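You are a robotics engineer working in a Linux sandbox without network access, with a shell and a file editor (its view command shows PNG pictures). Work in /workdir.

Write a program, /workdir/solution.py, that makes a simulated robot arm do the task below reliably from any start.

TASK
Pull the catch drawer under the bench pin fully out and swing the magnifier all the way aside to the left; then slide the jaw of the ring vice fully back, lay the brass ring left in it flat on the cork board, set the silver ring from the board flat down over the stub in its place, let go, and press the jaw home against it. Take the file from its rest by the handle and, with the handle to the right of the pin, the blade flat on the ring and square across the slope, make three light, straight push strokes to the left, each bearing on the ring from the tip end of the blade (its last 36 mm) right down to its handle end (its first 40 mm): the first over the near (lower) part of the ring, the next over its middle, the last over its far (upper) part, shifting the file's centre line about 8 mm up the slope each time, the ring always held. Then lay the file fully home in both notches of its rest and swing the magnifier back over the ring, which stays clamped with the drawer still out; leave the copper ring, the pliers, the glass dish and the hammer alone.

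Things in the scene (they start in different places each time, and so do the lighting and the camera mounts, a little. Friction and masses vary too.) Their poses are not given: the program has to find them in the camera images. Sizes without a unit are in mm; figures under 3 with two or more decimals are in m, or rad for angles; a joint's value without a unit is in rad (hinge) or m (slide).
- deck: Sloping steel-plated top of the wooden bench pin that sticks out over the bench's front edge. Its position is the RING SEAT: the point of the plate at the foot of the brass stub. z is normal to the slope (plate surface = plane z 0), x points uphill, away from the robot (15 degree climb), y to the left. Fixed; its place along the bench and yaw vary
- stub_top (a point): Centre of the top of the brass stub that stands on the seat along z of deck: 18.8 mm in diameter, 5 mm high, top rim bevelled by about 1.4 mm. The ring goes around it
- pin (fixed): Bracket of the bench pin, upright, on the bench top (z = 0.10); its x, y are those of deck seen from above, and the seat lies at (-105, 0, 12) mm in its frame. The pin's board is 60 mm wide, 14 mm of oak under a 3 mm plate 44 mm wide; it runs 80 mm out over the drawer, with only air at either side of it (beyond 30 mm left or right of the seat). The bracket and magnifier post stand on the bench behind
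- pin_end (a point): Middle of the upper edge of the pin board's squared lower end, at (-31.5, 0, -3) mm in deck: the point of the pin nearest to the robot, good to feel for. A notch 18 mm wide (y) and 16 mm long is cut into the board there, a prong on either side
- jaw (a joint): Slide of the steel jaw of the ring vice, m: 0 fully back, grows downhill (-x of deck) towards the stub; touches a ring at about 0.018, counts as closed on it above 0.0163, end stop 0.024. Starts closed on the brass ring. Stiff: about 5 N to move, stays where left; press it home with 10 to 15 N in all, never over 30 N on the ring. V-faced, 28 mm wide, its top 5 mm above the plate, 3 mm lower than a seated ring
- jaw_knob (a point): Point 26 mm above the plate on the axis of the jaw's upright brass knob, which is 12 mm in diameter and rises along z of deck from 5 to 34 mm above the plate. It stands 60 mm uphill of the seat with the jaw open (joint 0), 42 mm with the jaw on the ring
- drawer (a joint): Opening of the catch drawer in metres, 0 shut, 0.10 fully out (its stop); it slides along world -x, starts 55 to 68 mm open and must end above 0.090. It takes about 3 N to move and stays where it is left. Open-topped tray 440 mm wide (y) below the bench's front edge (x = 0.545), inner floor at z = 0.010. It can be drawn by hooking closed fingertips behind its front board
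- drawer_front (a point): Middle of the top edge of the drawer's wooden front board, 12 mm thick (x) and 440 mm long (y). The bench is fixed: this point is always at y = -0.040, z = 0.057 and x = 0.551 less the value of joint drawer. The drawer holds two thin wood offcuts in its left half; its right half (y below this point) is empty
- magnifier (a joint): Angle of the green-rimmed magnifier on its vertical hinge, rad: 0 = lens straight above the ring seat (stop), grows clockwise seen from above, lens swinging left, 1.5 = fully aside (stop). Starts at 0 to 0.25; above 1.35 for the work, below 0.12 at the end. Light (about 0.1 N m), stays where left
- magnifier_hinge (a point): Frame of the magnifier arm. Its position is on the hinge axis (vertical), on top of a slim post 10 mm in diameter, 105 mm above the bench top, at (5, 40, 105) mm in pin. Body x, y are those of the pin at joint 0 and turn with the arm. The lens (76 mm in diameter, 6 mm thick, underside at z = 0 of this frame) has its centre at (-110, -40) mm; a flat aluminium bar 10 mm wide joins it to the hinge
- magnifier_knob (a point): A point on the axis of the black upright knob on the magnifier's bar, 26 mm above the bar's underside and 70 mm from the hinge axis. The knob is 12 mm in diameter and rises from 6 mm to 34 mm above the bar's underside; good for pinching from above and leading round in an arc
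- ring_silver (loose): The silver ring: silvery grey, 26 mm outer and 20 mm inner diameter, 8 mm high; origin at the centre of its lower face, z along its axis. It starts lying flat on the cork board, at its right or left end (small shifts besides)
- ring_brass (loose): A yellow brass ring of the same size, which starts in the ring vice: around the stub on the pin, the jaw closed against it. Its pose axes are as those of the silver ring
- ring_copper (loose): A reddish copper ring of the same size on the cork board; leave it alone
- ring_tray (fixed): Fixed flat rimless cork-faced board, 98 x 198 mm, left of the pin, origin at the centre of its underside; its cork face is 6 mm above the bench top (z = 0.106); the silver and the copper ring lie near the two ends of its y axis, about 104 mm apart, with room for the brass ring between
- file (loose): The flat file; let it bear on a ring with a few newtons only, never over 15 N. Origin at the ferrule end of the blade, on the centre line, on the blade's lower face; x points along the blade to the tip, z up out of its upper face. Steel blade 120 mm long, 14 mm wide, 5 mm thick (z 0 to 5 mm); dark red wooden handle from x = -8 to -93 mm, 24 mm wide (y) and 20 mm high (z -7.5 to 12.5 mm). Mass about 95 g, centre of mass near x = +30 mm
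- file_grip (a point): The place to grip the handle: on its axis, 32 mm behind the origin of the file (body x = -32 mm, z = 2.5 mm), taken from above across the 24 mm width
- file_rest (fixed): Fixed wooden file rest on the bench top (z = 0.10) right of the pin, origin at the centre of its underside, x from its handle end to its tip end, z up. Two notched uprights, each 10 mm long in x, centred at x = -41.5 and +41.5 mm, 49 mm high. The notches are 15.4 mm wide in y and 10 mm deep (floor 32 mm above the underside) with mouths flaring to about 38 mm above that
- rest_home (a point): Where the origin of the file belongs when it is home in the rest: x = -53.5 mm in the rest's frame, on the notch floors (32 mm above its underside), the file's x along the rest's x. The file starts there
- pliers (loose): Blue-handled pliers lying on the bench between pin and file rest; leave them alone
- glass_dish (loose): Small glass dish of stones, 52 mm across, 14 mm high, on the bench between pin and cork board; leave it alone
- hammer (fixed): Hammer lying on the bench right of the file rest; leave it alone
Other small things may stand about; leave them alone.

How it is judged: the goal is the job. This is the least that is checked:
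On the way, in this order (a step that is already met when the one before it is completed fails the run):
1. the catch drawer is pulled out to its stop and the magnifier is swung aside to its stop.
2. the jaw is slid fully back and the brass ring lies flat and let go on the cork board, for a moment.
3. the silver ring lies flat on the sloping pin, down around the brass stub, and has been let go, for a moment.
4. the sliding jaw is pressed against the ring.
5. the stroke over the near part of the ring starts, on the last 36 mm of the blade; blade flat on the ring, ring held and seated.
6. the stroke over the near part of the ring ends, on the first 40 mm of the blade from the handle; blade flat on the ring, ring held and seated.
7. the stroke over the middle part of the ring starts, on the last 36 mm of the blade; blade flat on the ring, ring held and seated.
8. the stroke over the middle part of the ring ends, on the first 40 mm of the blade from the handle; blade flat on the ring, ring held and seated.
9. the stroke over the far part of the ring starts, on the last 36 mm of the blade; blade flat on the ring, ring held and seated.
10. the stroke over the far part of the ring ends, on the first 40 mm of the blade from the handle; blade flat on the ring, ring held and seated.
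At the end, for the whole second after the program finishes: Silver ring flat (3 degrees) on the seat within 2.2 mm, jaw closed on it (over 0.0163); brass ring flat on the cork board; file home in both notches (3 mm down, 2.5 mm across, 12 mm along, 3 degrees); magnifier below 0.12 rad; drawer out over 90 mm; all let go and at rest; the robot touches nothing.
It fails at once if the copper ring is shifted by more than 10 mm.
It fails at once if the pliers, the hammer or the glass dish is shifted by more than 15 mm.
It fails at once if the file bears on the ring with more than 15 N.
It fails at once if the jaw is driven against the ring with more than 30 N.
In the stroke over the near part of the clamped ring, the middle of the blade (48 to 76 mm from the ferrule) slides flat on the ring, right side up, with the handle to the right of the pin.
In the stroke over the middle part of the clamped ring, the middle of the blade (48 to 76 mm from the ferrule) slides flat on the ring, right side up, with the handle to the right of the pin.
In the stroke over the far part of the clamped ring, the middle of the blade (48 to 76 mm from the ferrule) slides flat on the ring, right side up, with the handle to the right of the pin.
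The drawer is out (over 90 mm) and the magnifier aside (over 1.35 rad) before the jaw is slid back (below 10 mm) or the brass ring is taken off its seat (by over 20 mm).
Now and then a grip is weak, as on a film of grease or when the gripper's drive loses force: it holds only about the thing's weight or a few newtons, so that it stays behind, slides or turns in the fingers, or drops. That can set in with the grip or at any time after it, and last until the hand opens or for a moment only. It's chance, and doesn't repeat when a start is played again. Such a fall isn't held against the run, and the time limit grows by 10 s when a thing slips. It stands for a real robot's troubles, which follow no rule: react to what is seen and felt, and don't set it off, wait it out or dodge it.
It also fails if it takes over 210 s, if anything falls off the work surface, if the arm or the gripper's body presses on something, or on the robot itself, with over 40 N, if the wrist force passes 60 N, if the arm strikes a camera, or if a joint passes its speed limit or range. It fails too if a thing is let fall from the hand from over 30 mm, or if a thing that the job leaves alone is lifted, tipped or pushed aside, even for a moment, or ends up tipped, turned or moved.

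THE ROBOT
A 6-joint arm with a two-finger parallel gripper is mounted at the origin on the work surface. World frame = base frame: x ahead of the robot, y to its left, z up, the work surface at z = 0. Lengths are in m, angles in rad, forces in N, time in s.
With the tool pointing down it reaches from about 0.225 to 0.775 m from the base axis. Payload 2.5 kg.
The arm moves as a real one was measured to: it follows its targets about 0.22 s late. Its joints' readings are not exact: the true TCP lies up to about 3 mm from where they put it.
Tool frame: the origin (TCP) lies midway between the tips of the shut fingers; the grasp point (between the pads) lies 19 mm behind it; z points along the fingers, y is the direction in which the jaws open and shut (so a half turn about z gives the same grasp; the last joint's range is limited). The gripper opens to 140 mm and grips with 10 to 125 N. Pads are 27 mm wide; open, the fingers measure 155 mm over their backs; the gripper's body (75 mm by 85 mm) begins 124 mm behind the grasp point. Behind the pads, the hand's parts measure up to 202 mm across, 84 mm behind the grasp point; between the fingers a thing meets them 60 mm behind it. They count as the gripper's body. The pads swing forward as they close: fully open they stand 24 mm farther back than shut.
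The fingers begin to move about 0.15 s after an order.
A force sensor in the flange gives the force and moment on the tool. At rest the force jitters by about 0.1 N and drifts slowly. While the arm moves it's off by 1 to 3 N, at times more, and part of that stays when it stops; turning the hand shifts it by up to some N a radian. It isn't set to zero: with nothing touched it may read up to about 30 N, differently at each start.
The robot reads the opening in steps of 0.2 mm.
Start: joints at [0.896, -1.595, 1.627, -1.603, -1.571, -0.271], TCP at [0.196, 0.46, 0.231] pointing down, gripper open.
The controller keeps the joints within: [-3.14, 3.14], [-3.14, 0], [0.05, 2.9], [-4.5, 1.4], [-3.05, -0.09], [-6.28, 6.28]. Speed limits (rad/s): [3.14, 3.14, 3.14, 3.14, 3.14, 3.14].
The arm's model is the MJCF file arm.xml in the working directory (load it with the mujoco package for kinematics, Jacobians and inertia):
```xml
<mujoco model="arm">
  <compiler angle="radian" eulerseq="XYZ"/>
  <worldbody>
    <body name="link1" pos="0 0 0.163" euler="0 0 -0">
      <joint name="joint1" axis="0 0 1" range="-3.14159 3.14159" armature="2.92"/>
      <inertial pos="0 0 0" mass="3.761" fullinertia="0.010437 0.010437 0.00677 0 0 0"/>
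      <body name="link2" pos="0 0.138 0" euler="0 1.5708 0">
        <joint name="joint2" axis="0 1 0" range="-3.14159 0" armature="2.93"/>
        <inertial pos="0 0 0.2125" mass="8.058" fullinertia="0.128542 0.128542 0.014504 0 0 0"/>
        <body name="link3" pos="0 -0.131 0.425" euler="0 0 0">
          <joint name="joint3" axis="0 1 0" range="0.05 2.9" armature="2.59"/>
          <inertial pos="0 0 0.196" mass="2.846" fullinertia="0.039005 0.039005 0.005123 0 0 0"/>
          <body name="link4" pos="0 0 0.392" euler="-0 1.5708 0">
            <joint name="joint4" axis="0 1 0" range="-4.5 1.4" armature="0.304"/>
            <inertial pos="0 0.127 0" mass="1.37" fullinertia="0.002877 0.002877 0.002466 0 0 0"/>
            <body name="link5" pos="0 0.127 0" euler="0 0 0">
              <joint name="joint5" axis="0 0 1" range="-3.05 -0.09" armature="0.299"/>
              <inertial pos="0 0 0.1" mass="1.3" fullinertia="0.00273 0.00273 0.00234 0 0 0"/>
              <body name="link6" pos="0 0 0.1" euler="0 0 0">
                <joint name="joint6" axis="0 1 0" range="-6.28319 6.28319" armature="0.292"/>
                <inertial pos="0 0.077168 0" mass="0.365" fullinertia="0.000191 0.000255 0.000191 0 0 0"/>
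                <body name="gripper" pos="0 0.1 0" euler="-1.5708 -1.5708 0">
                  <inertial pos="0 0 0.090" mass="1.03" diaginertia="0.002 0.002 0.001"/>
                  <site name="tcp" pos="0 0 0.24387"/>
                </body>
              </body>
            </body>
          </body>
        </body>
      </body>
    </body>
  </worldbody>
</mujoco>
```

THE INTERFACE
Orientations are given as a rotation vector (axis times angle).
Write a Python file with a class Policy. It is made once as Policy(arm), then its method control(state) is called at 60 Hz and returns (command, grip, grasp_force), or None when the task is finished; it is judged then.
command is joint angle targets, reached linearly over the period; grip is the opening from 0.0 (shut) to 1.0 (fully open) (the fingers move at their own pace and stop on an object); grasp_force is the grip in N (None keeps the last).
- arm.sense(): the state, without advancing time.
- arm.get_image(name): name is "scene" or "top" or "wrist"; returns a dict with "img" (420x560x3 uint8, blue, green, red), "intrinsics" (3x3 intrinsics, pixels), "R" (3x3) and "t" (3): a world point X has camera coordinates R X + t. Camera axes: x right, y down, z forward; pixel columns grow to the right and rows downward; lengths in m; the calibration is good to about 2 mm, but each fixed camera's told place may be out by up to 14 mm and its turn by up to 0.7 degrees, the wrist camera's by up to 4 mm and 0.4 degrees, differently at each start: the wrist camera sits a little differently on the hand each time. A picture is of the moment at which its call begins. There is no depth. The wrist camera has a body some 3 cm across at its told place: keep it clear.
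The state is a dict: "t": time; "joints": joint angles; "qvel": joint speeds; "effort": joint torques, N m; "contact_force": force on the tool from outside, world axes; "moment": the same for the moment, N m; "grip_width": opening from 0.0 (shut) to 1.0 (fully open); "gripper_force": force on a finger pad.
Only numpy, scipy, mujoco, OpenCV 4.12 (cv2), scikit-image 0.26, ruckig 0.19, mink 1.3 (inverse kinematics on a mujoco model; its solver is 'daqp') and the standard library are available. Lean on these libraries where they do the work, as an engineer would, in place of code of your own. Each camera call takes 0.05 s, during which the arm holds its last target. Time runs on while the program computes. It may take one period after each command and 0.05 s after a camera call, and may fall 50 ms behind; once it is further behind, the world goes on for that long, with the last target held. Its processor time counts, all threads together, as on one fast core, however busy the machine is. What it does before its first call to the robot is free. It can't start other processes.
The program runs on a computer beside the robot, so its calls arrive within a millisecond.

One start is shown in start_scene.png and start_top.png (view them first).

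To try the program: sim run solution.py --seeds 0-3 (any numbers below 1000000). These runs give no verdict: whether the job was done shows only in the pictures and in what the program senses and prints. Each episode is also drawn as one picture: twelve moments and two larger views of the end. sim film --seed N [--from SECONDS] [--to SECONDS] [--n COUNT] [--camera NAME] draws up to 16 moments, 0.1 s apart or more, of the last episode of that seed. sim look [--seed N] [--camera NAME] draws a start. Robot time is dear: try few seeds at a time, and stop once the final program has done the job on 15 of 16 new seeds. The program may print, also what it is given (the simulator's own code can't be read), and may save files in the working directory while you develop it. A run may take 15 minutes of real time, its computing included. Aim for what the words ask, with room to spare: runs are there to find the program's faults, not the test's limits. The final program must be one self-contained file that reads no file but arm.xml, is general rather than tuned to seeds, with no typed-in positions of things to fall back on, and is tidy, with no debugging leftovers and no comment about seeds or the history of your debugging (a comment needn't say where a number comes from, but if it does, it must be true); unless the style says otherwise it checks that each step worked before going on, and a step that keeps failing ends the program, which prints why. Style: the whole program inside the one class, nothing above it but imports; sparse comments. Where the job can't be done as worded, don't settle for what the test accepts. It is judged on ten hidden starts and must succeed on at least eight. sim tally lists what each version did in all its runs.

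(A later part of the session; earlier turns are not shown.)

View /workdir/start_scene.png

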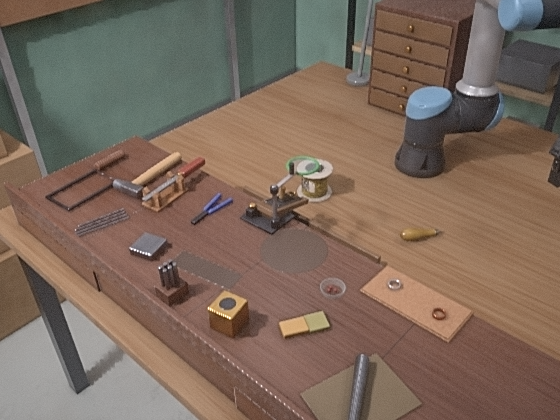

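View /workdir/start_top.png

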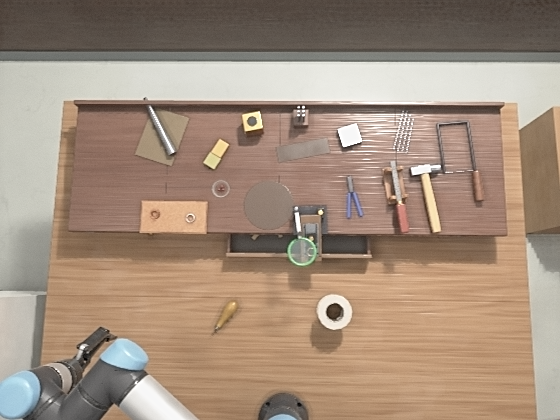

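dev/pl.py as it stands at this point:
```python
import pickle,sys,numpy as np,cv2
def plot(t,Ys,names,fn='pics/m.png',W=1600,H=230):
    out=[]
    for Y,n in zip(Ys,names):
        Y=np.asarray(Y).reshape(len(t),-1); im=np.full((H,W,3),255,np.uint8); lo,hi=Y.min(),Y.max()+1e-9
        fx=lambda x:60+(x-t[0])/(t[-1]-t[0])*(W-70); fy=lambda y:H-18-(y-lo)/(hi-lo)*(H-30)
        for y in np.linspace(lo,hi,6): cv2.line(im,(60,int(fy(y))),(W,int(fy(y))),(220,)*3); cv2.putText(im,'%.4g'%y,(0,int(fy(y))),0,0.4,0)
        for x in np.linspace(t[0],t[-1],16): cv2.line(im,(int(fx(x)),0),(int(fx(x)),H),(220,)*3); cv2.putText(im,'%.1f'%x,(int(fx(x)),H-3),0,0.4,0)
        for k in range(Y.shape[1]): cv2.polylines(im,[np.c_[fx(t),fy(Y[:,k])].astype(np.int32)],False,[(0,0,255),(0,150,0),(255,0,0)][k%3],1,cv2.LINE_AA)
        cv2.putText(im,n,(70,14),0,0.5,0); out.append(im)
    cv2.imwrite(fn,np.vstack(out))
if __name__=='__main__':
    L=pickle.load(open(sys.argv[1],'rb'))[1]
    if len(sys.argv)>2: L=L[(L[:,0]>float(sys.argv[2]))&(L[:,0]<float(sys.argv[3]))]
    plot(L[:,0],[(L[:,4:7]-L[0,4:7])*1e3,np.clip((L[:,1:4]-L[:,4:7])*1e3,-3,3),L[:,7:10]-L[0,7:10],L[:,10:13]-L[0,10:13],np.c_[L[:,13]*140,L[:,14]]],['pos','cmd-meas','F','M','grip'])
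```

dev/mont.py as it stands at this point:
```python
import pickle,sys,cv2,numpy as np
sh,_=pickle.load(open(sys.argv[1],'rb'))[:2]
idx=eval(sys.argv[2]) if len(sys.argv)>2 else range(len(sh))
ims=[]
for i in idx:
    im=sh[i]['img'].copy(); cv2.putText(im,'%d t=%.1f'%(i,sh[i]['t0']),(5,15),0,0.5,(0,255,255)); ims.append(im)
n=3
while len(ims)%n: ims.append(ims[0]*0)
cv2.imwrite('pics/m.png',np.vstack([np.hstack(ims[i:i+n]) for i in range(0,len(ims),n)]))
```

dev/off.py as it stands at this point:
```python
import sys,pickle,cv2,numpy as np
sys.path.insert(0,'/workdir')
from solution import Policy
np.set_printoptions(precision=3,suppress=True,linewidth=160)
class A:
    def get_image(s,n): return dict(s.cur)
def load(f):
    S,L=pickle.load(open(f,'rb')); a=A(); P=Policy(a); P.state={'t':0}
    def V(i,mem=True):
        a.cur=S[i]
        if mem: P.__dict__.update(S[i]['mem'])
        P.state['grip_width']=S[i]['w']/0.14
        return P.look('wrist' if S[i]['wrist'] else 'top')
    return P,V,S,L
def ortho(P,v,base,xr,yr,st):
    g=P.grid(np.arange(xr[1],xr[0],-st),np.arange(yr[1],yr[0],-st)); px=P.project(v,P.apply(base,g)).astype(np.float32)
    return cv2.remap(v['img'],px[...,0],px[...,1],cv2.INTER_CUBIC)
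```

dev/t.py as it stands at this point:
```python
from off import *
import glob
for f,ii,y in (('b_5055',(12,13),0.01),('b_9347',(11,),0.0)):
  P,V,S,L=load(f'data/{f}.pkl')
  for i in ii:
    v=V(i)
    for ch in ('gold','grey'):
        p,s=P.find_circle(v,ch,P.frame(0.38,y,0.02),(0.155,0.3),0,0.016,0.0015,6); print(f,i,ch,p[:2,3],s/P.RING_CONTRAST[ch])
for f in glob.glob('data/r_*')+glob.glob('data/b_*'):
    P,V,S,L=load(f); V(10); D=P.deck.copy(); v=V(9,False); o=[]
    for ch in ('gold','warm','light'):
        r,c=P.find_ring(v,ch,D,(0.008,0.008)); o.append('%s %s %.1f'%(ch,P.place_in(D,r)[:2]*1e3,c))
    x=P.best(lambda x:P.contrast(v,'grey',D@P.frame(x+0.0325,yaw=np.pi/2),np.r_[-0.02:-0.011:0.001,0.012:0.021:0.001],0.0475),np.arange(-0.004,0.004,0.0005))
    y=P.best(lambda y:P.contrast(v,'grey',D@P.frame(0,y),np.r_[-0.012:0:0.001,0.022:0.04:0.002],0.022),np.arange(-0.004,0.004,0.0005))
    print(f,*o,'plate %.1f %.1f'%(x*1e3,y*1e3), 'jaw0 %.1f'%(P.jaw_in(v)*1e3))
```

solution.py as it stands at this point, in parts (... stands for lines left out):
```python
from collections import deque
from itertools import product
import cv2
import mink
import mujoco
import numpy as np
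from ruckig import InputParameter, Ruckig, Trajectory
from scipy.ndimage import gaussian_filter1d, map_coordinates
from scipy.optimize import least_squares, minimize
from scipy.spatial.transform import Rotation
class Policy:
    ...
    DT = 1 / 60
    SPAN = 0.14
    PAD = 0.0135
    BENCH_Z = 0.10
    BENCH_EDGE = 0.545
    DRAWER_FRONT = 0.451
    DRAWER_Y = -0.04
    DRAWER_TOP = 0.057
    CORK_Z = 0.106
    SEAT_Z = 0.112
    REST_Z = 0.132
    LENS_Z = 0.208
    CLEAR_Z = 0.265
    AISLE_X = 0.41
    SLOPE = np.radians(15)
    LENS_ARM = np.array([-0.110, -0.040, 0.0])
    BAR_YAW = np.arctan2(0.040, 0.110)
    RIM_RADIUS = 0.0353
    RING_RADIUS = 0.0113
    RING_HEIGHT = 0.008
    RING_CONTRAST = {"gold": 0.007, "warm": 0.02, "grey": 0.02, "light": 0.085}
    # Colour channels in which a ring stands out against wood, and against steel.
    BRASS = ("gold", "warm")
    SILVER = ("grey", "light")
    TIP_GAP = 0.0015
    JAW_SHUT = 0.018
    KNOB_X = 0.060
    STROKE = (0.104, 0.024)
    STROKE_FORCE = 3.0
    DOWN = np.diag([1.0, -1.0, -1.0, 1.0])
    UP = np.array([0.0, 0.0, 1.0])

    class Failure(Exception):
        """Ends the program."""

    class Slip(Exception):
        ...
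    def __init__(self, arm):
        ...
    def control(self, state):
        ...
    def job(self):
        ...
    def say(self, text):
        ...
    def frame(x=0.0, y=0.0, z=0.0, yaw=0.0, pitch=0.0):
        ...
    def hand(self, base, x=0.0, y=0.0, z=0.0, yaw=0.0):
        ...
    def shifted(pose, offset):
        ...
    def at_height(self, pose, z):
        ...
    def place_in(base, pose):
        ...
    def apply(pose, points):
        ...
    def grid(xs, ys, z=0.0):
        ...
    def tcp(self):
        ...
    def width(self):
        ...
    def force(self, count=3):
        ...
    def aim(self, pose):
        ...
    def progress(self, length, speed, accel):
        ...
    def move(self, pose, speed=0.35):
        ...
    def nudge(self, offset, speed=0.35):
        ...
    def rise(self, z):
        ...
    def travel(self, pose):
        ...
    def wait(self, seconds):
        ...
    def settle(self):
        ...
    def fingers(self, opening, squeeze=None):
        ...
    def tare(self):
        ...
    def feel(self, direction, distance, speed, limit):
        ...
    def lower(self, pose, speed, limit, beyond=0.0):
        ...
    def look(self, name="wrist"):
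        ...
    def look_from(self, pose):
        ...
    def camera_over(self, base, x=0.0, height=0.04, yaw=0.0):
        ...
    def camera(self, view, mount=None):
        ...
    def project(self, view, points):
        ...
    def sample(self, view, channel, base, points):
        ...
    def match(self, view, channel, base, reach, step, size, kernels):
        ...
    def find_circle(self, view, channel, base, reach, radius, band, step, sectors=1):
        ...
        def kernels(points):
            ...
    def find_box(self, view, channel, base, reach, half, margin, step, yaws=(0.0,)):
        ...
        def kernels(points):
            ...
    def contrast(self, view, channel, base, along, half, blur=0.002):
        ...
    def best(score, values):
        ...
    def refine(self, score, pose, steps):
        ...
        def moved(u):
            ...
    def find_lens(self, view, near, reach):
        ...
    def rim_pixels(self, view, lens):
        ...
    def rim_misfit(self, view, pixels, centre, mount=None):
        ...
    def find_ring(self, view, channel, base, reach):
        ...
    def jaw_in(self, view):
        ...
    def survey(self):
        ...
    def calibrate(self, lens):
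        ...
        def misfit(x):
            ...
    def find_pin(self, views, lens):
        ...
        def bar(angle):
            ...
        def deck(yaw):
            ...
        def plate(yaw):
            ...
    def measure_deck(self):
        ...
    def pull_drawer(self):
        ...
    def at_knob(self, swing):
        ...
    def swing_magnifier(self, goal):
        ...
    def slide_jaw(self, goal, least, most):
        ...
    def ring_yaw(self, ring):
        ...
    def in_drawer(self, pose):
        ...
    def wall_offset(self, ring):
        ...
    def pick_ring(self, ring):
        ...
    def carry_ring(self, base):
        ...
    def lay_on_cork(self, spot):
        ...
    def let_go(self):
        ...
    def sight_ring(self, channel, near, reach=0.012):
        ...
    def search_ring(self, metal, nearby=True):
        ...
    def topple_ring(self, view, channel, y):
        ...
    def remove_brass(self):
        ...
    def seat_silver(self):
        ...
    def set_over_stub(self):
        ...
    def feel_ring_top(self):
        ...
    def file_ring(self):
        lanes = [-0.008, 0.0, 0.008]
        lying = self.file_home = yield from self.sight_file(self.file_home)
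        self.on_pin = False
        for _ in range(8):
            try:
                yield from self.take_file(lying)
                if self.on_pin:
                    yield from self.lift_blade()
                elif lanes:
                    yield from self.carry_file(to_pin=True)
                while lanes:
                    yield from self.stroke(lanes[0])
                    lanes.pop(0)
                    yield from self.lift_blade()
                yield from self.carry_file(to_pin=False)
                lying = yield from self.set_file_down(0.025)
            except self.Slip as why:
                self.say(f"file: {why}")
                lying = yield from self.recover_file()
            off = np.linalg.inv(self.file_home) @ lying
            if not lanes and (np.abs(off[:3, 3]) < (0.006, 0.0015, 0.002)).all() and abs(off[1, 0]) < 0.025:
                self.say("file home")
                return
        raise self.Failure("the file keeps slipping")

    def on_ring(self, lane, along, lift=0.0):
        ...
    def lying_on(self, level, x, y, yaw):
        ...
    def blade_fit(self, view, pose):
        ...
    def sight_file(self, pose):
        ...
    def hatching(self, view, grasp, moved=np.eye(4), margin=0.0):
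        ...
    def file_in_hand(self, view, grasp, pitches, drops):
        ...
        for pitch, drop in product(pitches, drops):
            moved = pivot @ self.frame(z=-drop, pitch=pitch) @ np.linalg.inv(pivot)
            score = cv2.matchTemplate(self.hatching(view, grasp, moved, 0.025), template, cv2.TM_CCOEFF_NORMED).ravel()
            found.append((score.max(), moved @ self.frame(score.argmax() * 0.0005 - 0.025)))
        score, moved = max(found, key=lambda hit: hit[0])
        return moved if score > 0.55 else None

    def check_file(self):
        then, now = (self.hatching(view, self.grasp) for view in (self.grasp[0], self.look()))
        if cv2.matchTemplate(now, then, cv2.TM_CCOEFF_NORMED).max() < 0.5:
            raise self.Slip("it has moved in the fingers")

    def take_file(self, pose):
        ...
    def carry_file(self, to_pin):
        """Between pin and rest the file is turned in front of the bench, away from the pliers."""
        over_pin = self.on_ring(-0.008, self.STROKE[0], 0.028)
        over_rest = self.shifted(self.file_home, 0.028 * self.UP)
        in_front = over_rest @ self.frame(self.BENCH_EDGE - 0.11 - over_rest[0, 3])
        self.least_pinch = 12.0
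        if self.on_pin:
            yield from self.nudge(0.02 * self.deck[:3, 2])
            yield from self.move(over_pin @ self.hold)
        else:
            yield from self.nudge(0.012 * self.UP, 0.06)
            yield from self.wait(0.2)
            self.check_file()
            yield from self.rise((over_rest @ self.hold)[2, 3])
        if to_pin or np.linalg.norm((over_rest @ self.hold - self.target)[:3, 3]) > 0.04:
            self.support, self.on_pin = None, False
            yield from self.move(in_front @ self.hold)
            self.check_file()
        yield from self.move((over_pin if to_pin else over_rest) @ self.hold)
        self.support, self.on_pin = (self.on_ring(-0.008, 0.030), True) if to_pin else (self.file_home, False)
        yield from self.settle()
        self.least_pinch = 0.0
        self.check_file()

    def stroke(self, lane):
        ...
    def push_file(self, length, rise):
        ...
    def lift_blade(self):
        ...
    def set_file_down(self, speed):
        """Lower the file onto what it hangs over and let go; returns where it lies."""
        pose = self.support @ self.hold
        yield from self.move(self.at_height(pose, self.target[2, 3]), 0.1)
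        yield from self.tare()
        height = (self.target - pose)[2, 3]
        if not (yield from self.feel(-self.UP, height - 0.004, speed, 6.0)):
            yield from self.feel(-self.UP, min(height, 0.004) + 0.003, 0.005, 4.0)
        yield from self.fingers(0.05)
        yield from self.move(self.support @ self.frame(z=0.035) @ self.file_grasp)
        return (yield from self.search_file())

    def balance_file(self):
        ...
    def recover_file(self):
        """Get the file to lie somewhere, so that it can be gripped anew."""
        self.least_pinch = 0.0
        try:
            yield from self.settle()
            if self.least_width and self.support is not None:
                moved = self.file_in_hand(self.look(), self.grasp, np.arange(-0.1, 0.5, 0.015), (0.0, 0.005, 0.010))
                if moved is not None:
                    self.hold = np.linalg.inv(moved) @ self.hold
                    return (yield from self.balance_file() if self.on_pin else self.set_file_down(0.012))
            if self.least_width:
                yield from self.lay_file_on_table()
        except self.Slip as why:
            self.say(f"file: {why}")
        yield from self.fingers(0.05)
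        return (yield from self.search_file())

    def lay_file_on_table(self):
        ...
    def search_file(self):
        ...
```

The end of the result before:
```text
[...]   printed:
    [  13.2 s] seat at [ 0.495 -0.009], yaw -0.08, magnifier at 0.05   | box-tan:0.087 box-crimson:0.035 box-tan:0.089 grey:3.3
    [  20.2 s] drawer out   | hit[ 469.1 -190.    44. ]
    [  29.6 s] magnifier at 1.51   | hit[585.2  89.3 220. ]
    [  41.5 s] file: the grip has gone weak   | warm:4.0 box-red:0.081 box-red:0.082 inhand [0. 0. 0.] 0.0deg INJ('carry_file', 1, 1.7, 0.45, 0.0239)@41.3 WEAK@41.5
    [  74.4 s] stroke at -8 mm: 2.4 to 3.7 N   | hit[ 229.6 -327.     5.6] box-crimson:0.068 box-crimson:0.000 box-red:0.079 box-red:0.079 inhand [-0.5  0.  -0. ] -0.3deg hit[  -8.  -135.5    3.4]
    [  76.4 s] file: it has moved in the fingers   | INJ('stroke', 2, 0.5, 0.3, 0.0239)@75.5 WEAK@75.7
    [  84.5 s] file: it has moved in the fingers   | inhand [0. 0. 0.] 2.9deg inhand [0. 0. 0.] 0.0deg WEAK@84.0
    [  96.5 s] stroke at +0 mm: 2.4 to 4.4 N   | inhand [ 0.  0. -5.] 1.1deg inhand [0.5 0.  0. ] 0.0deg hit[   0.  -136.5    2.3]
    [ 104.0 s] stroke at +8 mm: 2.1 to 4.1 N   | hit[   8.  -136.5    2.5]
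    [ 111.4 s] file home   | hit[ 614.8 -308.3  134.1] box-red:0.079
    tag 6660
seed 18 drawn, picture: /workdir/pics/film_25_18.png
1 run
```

```bash
cd /workdir; python dev/pl.py data/a_6660.pkl 106 112; cp pics/m.png pics/m0.png; python dev/mont.py data/a_6660.pkl '[12,-2,-1]'
```

View /workdir/pics/m0.png

View /workdir/pics/m.png

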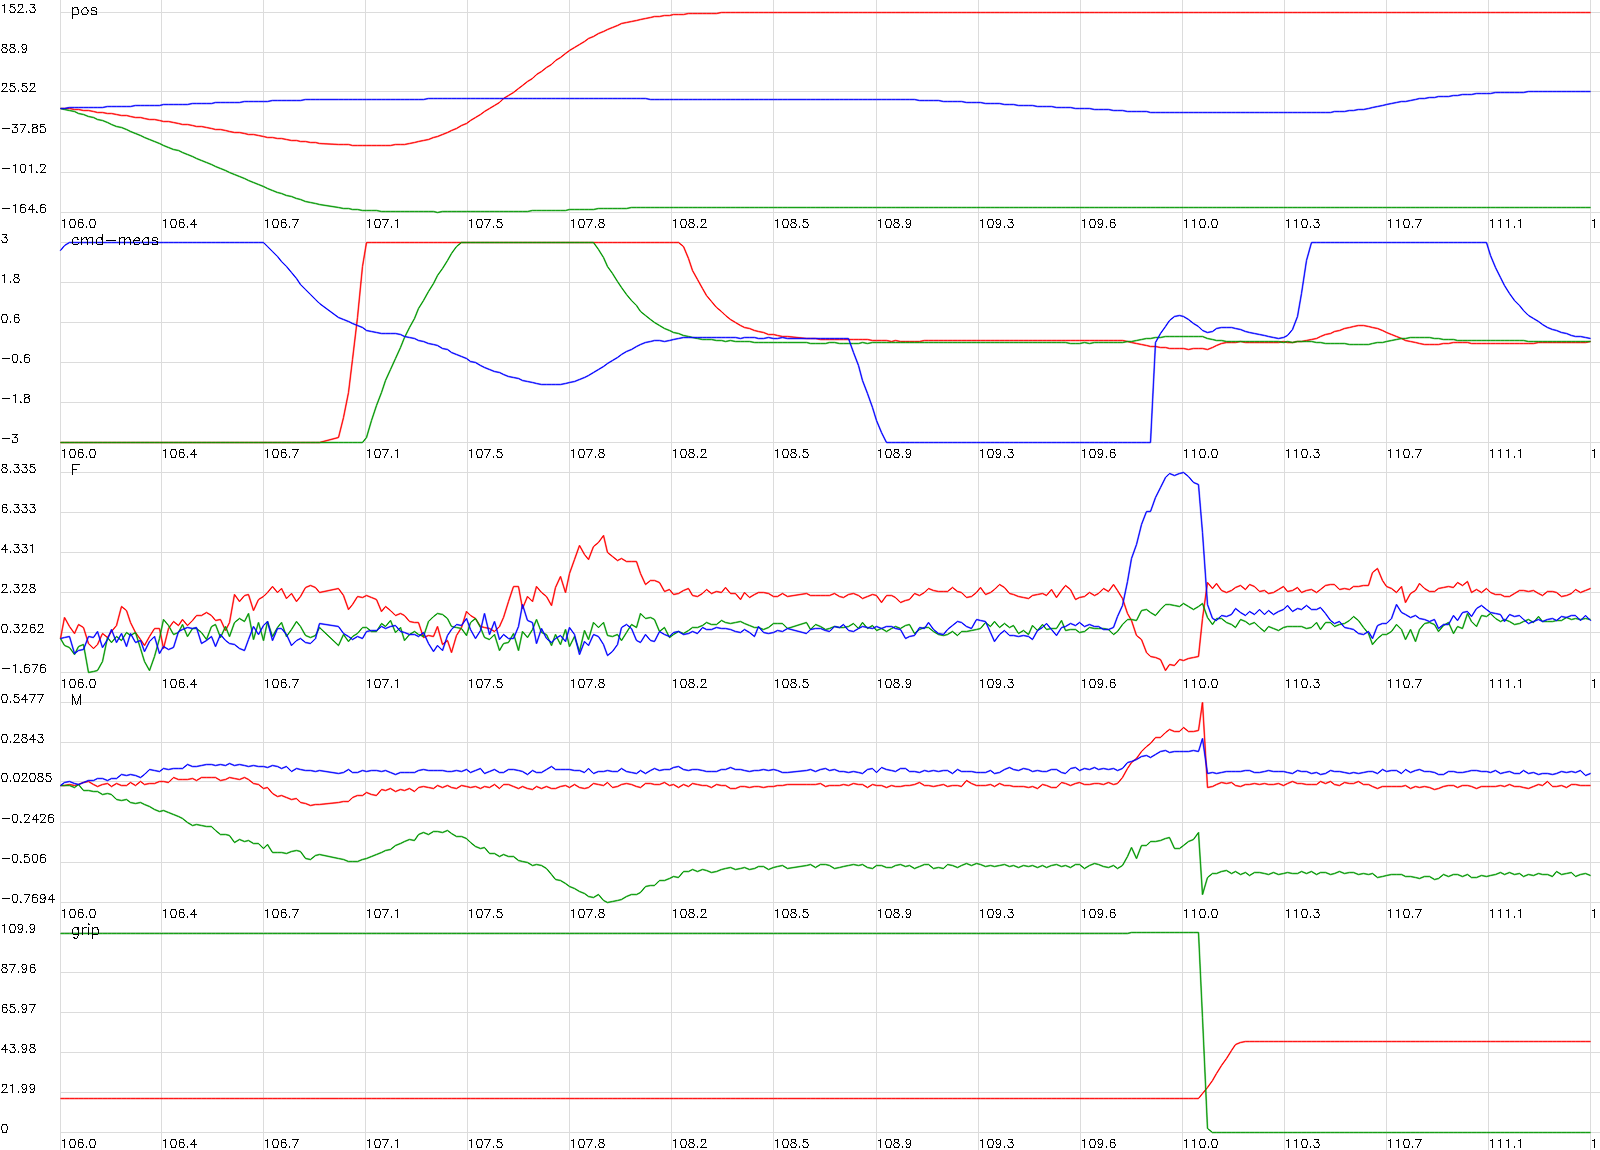

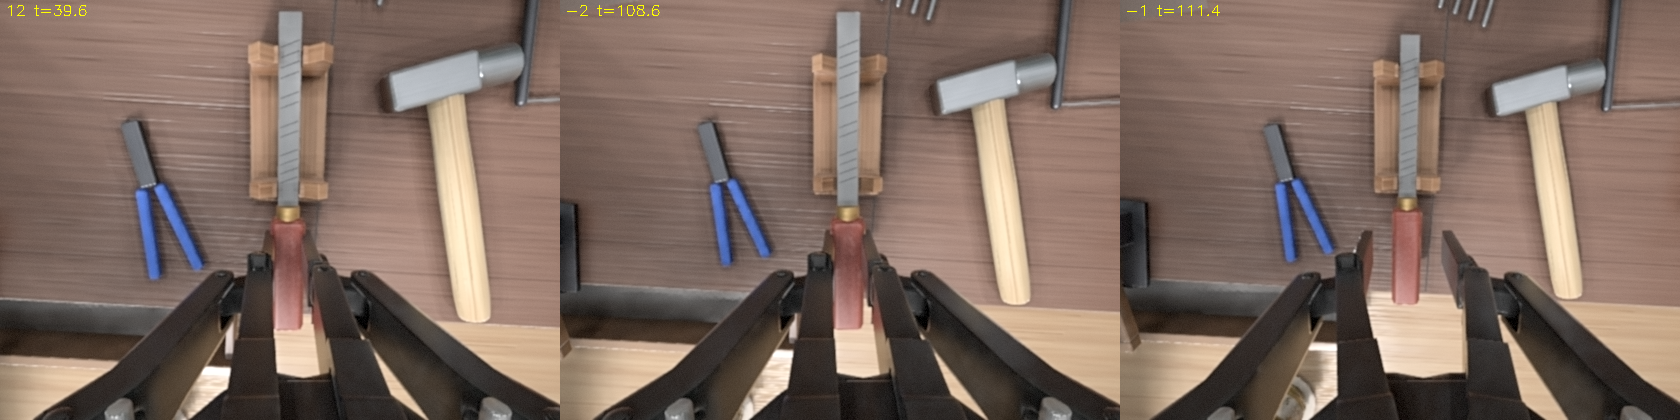

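```bash
cd /workdir; cat > dev/e.py <<'E'
s=open('solution.py').read()
def rep(a,b):
    global s
    assert s.count(a)==1,(s.count(a),a)
    s=s.replace(a,b)
rep('''                lying = yield from self.set_file_down(0.025)
            except self.Slip as why:
                self.say(f"file: {why}")
                lying = yield from self.recover_file()
            off = np.linalg.inv(self.file_home) @ lying
            if not lanes and (np.abs(off[:3, 3]) < (0.006, 0.0015, 0.002)).all() and abs(off[1, 0]) < 0.025:
                self.say("file home")
                return
''','''                self.sight_blade(self.look())
                fully_down = yield from self.set_file_down(0.025)
                lying = yield from self.search_file()
                off = np.linalg.inv(self.file_home) @ lying
                if fully_down and (np.abs(off[:3, 3]) < (0.006, 0.0015, 0.002)).all() and abs(off[1, 0]) < 0.025:
                    self.say("file home")
                    return
                self.say("file: it is not fully home")
            except self.Slip as why:
                self.say(f"file: {why}")
                lying = yield from self.recover_file()
''')
rep('''let go; returns where it lies."""''','''let go; tells whether it went all the way down."""''')
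rep('''        yield from self.fingers(0.05)
        yield from self.move(self.support @ self.frame(z=0.035) @ self.file_grasp)
        return (yield from self.search_file())
''','''        short = (self.target - pose)[2, 3]
        yield from self.fingers(0.05)
        yield from self.move(self.support @ self.frame(z=0.035) @ self.file_grasp)
        return short < 0.0025
''')
rep('''                    return (yield from self.balance_file() if self.on_pin else self.set_file_down(0.012))
''','''                    if self.on_pin:
                        return (yield from self.balance_file())
                    yield from self.set_file_down(0.012)
''')
rep('''    def check_file(self):''','''    def sight_blade(self, view):
        """Correct the hold for a blade that points a little to one side."""
        def fit(pose):
            return self.contrast(view, "grey", pose @ self.frame(z=0.005), np.r_[0.004:0.118:0.002], 0.007)

        tool = self.tcp()
        self.hold = np.linalg.inv(self.refine(fit, tool @ np.linalg.inv(self.hold), (0.0, 0.001, 0.008))) @ tool

    def check_file(self):''')
open('solution.py','w').write(s)
E
python dev/e.py; cat > dev/t.py <<'E'
from off import *
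for f,i in (('a_6660',-2),('r_3136',-3),('r_7732',-3),('r_2643',-3),('r_6910',-3),('r_6192',-3),('r_3354',-3)):
    P,V,S,L=load(f'data/{f}.pkl'); v=V(i); P.tcp=lambda:S[i]['tcp']; h=P.hold.copy(); P.sight_blade(v); d=h@np.linalg.inv(P.hold)
    print(f,S[i]['w'],P.apply(d,[[0.012,0,0],[0.095,0,0]])[:,1]*1e3)
E
python dev/t.py; sed -n '/# ---- file/,$p' solution.py
```

```text
a_6660 0.018281000000000002 [0.67 1.71]
r_3136 0.018462 [0.341 0.775]
r_7732 0.018462 [0.515 0.632]
r_2643 0.018462 [0.074 0.49 ]
r_6910 0.018462 [0.135 0.648]
r_6192 0.018462 [0.284 0.813]
r_3354 0.018281000000000002 [0.345 1.334]
    # ---- file

    def file_ring(self):
        lanes = [-0.008, 0.0, 0.008]
        lying = self.file_home = yield from self.sight_file(self.file_home)
        self.on_pin = False
        for _ in range(8):
            try:
                yield from self.take_file(lying)
                if self.on_pin:
                    yield from self.lift_blade()
                elif lanes:
                    yield from self.carry_file(to_pin=True)
                while lanes:
                    yield from self.stroke(lanes[0])
                    lanes.pop(0)
                    yield from self.lift_blade()
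                yield from self.carry_file(to_pin=False)
                self.sight_blade(self.look())
                fully_down = yield from self.set_file_down(0.025)
                lying = yield from self.search_file()
                off = np.linalg.inv(self.file_home) @ lying
                if fully_down and (np.abs(off[:3, 3]) < (0.006, 0.0015, 0.002)).all() and abs(off[1, 0]) < 0.025:
                    self.say("file home")
                    return
                self.say("file: it is not fully home")
            except self.Slip as why:
                self.say(f"file: {why}")
                lying = yield from self.recover_file()
        raise self.Failure("the file keeps slipping")

    def on_ring(self, lane, along, lift=0.0):
        """Pose of the file with the point `along` its blade over the ring."""
        return self.deck @ self.frame(lane, -along, self.RING_HEIGHT + lift, np.pi / 2)

    def lying_on(self, level, x, y, yaw):
        """Pose of the file where it rests on the front of its handle and on its tip."""
        return self.frame(x, y, level + 0.007, yaw, np.arctan2(0.0075, 0.128))

    def blade_fit(self, view, pose):
        top = pose @ self.frame(z=0.005)
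        ends = top @ self.frame(0.060, yaw=np.pi / 2)
        return (self.contrast(view, "grey", top, np.r_[0.004:0.118:0.002], 0.007)
                + 0.2 * self.contrast(view, "grey", ends, np.linspace(-0.004, 0.004, 5), 0.060)
                + 0.5 * self.contrast(view, "red", pose @ self.frame(z=0.009), np.r_[-0.07:-0.012:0.002], 0.012))

    def sight_file(self, pose):
        """Measure the file from two heights above its handle."""
        self.opening = 0.05
        yield from self.travel(self.at_height(pose @ self.file_grasp, max(pose[2, 3] + 0.06, 0.15)))
        for reach in (0.04, 0.01):
            yield from self.settle()
            view = self.look()
            handle, score = self.find_box(view, "red", pose @ self.frame(-0.0505, 0.0, 0.011), (reach, reach),
                                          (0.0425, 0.012), 0.006, 0.002, np.linspace(-12, 12, 21) * reach)
            if score < 0.02:
                raise self.Failure("the file's handle is not to be seen")
            pose = handle @ self.frame(0.0505, 0.0, -0.011)
            for steps in ((0.002, 0.002, 0.03), (0.001, 0.0005, 0.005)):
                pose = self.refine(lambda trial: self.blade_fit(view, trial), pose, steps)
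            yield from self.move(self.at_height(pose @ self.file_grasp, max(pose[2, 3] + 0.03, 0.15)))
        return pose

    def hatching(self, view, grasp, moved=np.eye(4), margin=0.0):
        """The cuts on the blade of the held file, had it `moved` in the fingers since `grasp`."""
        then, pose = grasp
        strip = self.grid(np.r_[0.012 - margin:0.112 + margin:0.0005], np.linspace(-0.004, 0.004, 9), 0.005)
        light = self.sample(dict(view, R=then["R"], t=then["t"]), "light", pose @ moved, strip)
        return light - gaussian_filter1d(light, 4, axis=0)

    def file_in_hand(self, view, grasp, pitches, drops):
        """How the file has slid, tilted and sunk in the fingers since `grasp`; None if nothing matches."""
        template, pivot, found = self.hatching(grasp[0], grasp), self.frame(-0.032, 0.0, 0.0025), []
        for pitch, drop in product(pitches, drops):
            moved = pivot @ self.frame(z=-drop, pitch=pitch) @ np.linalg.inv(pivot)
            score = cv2.matchTemplate(self.hatching(view, grasp, moved, 0.025), template, cv2.TM_CCOEFF_NORMED).ravel()
            found.append((score.max(), moved @ self.frame(score.argmax() * 0.0005 - 0.025)))
        score, moved = max(found, key=lambda hit: hit[0])
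        return moved if score > 0.55 else None

    def sight_blade(self, view):
        """Correct the hold for a blade that points a little to one side."""
        def fit(pose):
            return self.contrast(view, "grey", pose @ self.frame(z=0.005), np.r_[0.004:0.118:0.002], 0.007)

        tool = self.tcp()
        self.hold = np.linalg.inv(self.refine(fit, tool @ np.linalg.inv(self.hold), (0.0, 0.001, 0.008))) @ tool

    def check_file(self):
        then, now = (self.hatching(view, self.grasp) for view in (self.grasp[0], self.look()))
        if cv2.matchTemplate(now, then, cv2.TM_CCOEFF_NORMED).max() < 0.5:
            raise self.Slip("it has moved in the fingers")

    def take_file(self, pose):
        self.support, self.hold = pose, self.file_grasp
        grasp = pose @ self.hold
        if not self.on_pin:
            yield from self.move(grasp @ self.frame(z=self.place_in(grasp, self.target)[2]))
            yield from self.tare()
            if ((yield from self.lower(grasp, 0.04, 6.0, -0.008))
                    or (yield from self.lower(grasp, 0.012, 4.0))):
                if self.place_in(grasp, self.target)[2] < -0.005:
                    raise self.Failure("something is in the way beside the file's handle")
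                yield from self.nudge(0.001 * self.UP)
        else:
            yield from self.move(grasp)
        yield from self.settle()
        yield from self.fingers(0.0, 110.0)
        if not 0.017 < self.width() < 0.026:
            raise self.Slip("the fingers did not close across its handle")
        self.least_width = 0.014
        self.grasp = self.look(), self.tcp() @ np.linalg.inv(self.hold)
        self.first_grasp = self.first_grasp or self.grasp
        moved = self.file_in_hand(self.grasp[0], self.first_grasp, np.linspace(-0.09, 0.09, 37), [0.0])
        if moved is None:
            raise self.Slip("it does not sit in the hand as it did at first")
        self.hold = np.linalg.inv(moved) @ self.hold

    def carry_file(self, to_pin):
        """Between pin and rest the file is turned in front of the bench, away from the pliers."""
        over_pin = self.on_ring(-0.008, self.STROKE[0], 0.028)
        over_rest = self.shifted(self.file_home, 0.028 * self.UP)
        in_front = over_rest @ self.frame(self.BENCH_EDGE - 0.11 - over_rest[0, 3])
        self.least_pinch = 12.0
        if self.on_pin:
            yield from self.nudge(0.02 * self.deck[:3, 2])
            yield from self.move(over_pin @ self.hold)
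        else:
            yield from self.nudge(0.012 * self.UP, 0.06)
            yield from self.wait(0.2)
            self.check_file()
            yield from self.rise((over_rest @ self.hold)[2, 3])
        if to_pin or np.linalg.norm((over_rest @ self.hold - self.target)[:3, 3]) > 0.04:
            self.support, self.on_pin = None, False
            yield from self.move(in_front @ self.hold)
            self.check_file()
        yield from self.move((over_pin if to_pin else over_rest) @ self.hold)
        self.support, self.on_pin = (self.on_ring(-0.008, 0.030), True) if to_pin else (self.file_home, False)
        yield from self.settle()
        self.least_pinch = 0.0
        self.check_file()

    def stroke(self, lane):
        start = self.on_ring(lane, self.STROKE[0]) @ self.hold
        self.support = self.on_ring(lane, 0.030)
        yield from self.move(start @ self.frame(z=-0.007))
        yield from self.tare()
        self.check_file()
        touched = yield from self.lower(start, 0.005, 2.5, 0.005)
        if not touched or self.place_in(start, self.target)[2] < -0.004:
            raise self.Slip("its blade does not meet the ring at the right height")
        loads = yield from self.push_file(self.STROKE[0] - self.STROKE[1], self.place_in(start, self.target)[2] / 2)
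        self.say(f"stroke at {lane * 1000:+.0f} mm: {loads.min():.1f} to {loads.max():.1f} N")
        self.check_file()
        if loads.min() < 0.7:
            raise self.Slip("it did not bear on the ring all the way")

    def push_file(self, length, rise):
        """Push to the left along the ring under a steady load; returns the load over time."""
        up, left, start = self.deck[:3, 2], self.deck[:3, 1], self.target
        trim, loads = 0.0, []
        yield from self.wait(0.3)
        for u in [*self.progress(abs(length), 0.03, 0.1)] + [1.0] * 24:
            loads.append((self.force() - self.zero) @ up)
            trim = max(trim + (loads[-1] - self.STROKE_FORCE) * 0.0005 * self.DT, -0.0015)
            self.aim(self.shifted(start, length * u * left + (rise * u + trim) * up))
            yield
        return np.convolve(loads, np.ones(20) / 20, "valid")

    def lift_blade(self):
        yield from self.nudge(0.008 * self.deck[:3, 2])
        yield from self.wait(0.3)
        self.check_file()

    def set_file_down(self, speed):
        """Lower the file onto what it hangs over and let go; tells whether it went all the way down."""
        pose = self.support @ self.hold
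        yield from self.move(self.at_height(pose, self.target[2, 3]), 0.1)
        yield from self.tare()
        height = (self.target - pose)[2, 3]
        if not (yield from self.feel(-self.UP, height - 0.004, speed, 6.0)):
            yield from self.feel(-self.UP, min(height, 0.004) + 0.003, 0.005, 4.0)
        short = (self.target - pose)[2, 3]
        yield from self.fingers(0.05)
        yield from self.move(self.support @ self.frame(z=0.035) @ self.file_grasp)
        return short < 0.0025

    def balance_file(self):
        """Slide the file on until its centre of mass is on the ring, and just open the fingers round it."""
        up, left = self.deck[:3, 2], self.deck[:3, 1]
        pose = self.support @ self.hold
        ahead = (pose - self.target)[:3, 3] @ left
        height = max((self.target - pose)[:3, 3] @ up, 0.005)
        yield from self.move(self.shifted(pose, height * up - ahead * left), 0.1)
        yield from self.tare()
        yield from self.feel(-up, height, 0.007, 2.5)
        yield from self.push_file(ahead, 0.0)
        yield from self.fingers(0.029)
        return self.support

    def recover_file(self):
        """Get the file to lie somewhere, so that it can be gripped anew."""
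        self.least_pinch = 0.0
        try:
            yield from self.settle()
            if self.least_width and self.support is not None:
                moved = self.file_in_hand(self.look(), self.grasp, np.arange(-0.1, 0.5, 0.015), (0.0, 0.005, 0.010))
                if moved is not None:
                    self.hold = np.linalg.inv(moved) @ self.hold
                    if self.on_pin:
                        return (yield from self.balance_file())
                    yield from self.set_file_down(0.012)
            if self.least_width:
                yield from self.lay_file_on_table()
        except self.Slip as why:
            self.say(f"file: {why}")
        yield from self.fingers(0.05)
        return (yield from self.search_file())

    def lay_file_on_table(self):
        """Set the tip of the dangling file on the table and lower the handle round it."""
        self.on_pin, reach, arc = False, 0.156, 1.48
        tip = self.frame(self.AISLE_X - 0.025, self.file_home[1, 3] - 0.02)
        yield from self.rise(0.23)
        yield from self.move(self.hand(tip, z=0.23), 0.2)
        yield from self.tare()
        yield from self.lower(self.hand(tip, z=reach), 0.04, 4.0)
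        for u in self.progress(reach * arc, 0.06, 0.3):
            self.aim(self.hand(tip, -reach * np.sin(arc * u), 0.0, reach * np.cos(arc * u)))
            if (self.force() - self.zero)[2] > 4.0 and not self.opening:
                # Barely touching pads let the handle pivot.
                self.opening = 0.0228
                yield from self.wait(0.4)
            yield
        yield from self.lower(self.hand(tip, z=0.003), 0.006, 4.0)

    def search_file(self):
        """Find the file near the hand: in its rest, on the bench or on the table."""
        x, y = self.target[:2, 3]
        self.on_pin = False
        home = self.file_home
        if np.hypot(x - home[0, 3], y - home[1, 3]) < 0.1:
            view = yield from self.look_from(self.at_height(self.target, home[2, 3] + 0.035))
            handle, score = self.find_box(view, "red", home @ self.frame(-0.0505, 0.0, 0.011), (0.03, 0.004),
                                          (0.0425, 0.012), 0.006, 0.001)
            pose = self.refine(lambda trial: self.blade_fit(view, trial), handle @ self.frame(0.0505, 0.0, -0.011),
                               (0.001, 0.0005, 0.005))
            if score > 0.02 and self.blade_fit(view, pose) > 0.04:
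                return pose
        self.opening = self.SPAN
        yield from self.travel(self.hand(np.eye(4), x - 0.06, y, self.CLEAR_Z))
        yield from self.settle()
        view, found = self.look(), []
        for level, middle, reach in ((0.0, self.BENCH_EDGE - 0.2, 0.2), (self.BENCH_Z, self.BENCH_EDGE + 0.09, 0.08)):
            handle, score = self.find_box(view, "crimson", self.frame(middle, y, level + 0.02), (reach, 0.15),
                                          (0.0425, 0.012), 0.006, 0.003, np.arange(0, np.pi, 0.1))
            for turn in (0.0, np.pi):
                origin = handle @ self.frame(yaw=turn) @ self.frame(0.0505)
                pose = self.lying_on(level, *origin[:2, 3], np.arctan2(origin[1, 0], origin[0, 0]))
                pose = self.refine(lambda trial: self.blade_fit(view, trial), pose, (0.002, 0.002, 0.04))
                found.append((score + self.blade_fit(view, pose), pose))
        score, pose = max(found, key=lambda hit: hit[0])
        if score < 0.06:
            raise self.Failure("the file was lost and is not to be seen lying flat on the bench or the table")
        if self.in_drawer(pose):
            raise self.Failure("the file has fallen into the drawer, where the hand does not fit round it")
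        return (yield from self.sight_file(pose))
```

```bash
cd /workdir; sed -i 's/STROKE_FORCE = 3.0/STROKE_FORCE = 3.5/' solution.py; grep -n "DBG" solution.py; awk 'length>120' solution.py; sim run solution.py --seeds 100-105
```

```text
seed 100: ran (132.39 s, 0.06 s of it while the program computed)
  peaks (forces smoothed over 0.04 s; joint_speed as a share of its limit): {'wrist_N': 20.69, 'joint_speed': 0.64}
  printed:
    [  13.0 s] seat at [ 0.497 -0.019], yaw -0.09, magnifier at 0.14
    [  20.1 s] drawer out
    [  29.4 s] magnifier at 1.51
    [  39.2 s] jaw at 1.4 mm
    [  51.9 s] brass ring on the cork
    [  70.0 s] silver ring on the seat
    [  78.3 s] jaw at 20.2 mm
    [  97.0 s] stroke at -8 mm: 2.9 to 4.3 N
    [ 104.5 s] stroke at +0 mm: 2.7 to 4.2 N
    [ 112.1 s] stroke at +8 mm: 2.8 to 4.1 N
    [ 121.2 s] file home
    [ 131.0 s] magnifier at -0.00
    [ 131.0 s] done
seed 101: ran (131.74 s, 0.07 s of it while the program computed)
  peaks (forces smoothed over 0.04 s; joint_speed as a share of its limit): {'wrist_N': 18.85, 'joint_speed': 0.65}
  printed:
    [  13.2 s] seat at [ 0.498 -0.055], yaw 0.02, magnifier at 0.19
    [  20.2 s] drawer out
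    [  29.4 s] magnifier at 1.51
    [  39.1 s] jaw at 1.2 mm
    [  52.0 s] brass ring on the cork
    [  70.4 s] silver ring on the seat
    [  78.6 s] jaw at 20.2 mm
    [  96.5 s] stroke at -8 mm: 2.6 to 4.5 N
    [ 104.0 s] stroke at +0 mm: 2.8 to 4.3 N
    [ 111.6 s] stroke at +8 mm: 2.8 to 4.4 N
    [ 120.7 s] file home
    [ 130.4 s] magnifier at -0.00
    [ 130.4 s] done
seed 102: ran (147.92 s, 0.21 s of it while the program computed)
  peaks (forces smoothed over 0.04 s; joint_speed as a share of its limit): {'wrist_N': 19.55, 'joint_speed': 0.64}
  printed:
    [  13.2 s] seat at [ 0.493 -0.026], yaw -0.04, magnifier at 0.04
    [  20.2 s] drawer out
    [  29.5 s] magnifier at 1.50
    [  39.6 s] jaw at 0.2 mm
    [  52.4 s] brass ring on the cork
    [  70.6 s] silver ring on the seat
    [  78.6 s] jaw at 19.2 mm
    [  89.7 s] file: it has moved in the fingers
    [ 100.4 s] file: it has moved in the fingers
    [ 113.0 s] stroke at -8 mm: 2.7 to 4.7 N
    [ 120.4 s] stroke at +0 mm: 2.6 to 4.6 N
    [ 127.9 s] stroke at +8 mm: 2.5 to 4.8 N
    [ 137.0 s] file home
    [ 146.6 s] magnifier at -0.00
    [ 146.6 s] done
seed 103: ran (132.23 s, 0.05 s of it while the program computed)
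  peaks (forces smoothed over 0.04 s; joint_speed as a share of its limit): {'wrist_N': 19.33, 'joint_speed': 0.69}
  printed:
    [  13.2 s] seat at [ 0.494 -0.074], yaw 0.08, magnifier at 0.08
    [  20.2 s] drawer out
    [  29.4 s] magnifier at 1.51
    [  39.3 s] jaw at 1.0 mm
    [  52.2 s] brass ring on the cork
    [  70.4 s] silver ring on the seat
    [  78.5 s] jaw at 20.2 mm
    [  97.0 s] stroke at -8 mm: 2.7 to 4.3 N
    [ 104.7 s] stroke at +0 mm: 3.0 to 4.2 N
    [ 112.2 s] stroke at +8 mm: 2.6 to 4.3 N
    [ 121.3 s] file home
    [ 130.9 s] magnifier at -0.00
    [ 130.9 s] done
seed 104: ran (131.52 s, 0.06 s of it while the program computed)
  peaks (forces smoothed over 0.04 s; joint_speed as a share of its limit): {'wrist_N': 19.36, 'joint_speed': 0.68}
  printed:
    [  13.1 s] seat at [ 0.497 -0.012], yaw -0.07, magnifier at 0.03
    [  20.2 s] drawer out
    [  29.5 s] magnifier at 1.50
    [  39.4 s] jaw at 1.0 mm
    [  52.1 s] brass ring on the cork
    [  70.1 s] silver ring on the seat
    [  78.2 s] jaw at 19.8 mm
    [  96.1 s] stroke at -8 mm: 2.6 to 4.6 N
    [ 103.7 s] stroke at +0 mm: 2.8 to 4.4 N
    [ 111.3 s] stroke at +8 mm: 2.9 to 4.4 N
    [ 120.4 s] file home
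    [ 130.2 s] magnifier at -0.00
    [ 130.2 s] done
seed 105: ran (132.15 s, 0.07 s of it while the program computed)
  peaks (forces smoothed over 0.04 s; joint_speed as a share of its limit): {'wrist_N': 20.3, 'joint_speed': 0.66}
  printed:
    [  13.1 s] seat at [0.496 0.01 ], yaw 0.01, magnifier at 0.07
    [  20.3 s] drawer out
    [  29.7 s] magnifier at 1.51
    [  39.6 s] jaw at 1.0 mm
    [  52.3 s] brass ring on the cork
    [  70.5 s] silver ring on the seat
    [  78.5 s] jaw at 20.0 mm
    [  96.7 s] stroke at -8 mm: 2.4 to 4.3 N
    [ 104.2 s] stroke at +0 mm: 2.6 to 4.5 N
    [ 111.8 s] stroke at +8 mm: 2.6 to 4.3 N
    [ 121.0 s] file home
    [ 130.8 s] magnifier at -0.01
    [ 130.8 s] done
seed 100 drawn, picture: /workdir/pics/film_31_100.png
seed 101 drawn, picture: /workdir/pics/film_31_101.png
seed 102 drawn, picture: /workdir/pics/film_31_102.png
seed 103 drawn, picture: /workdir/pics/film_31_103.png
seed 104 drawn, picture: /workdir/pics/film_31_104.png
seed 105 drawn, picture: /workdir/pics/film_31_105.png
6 run
```

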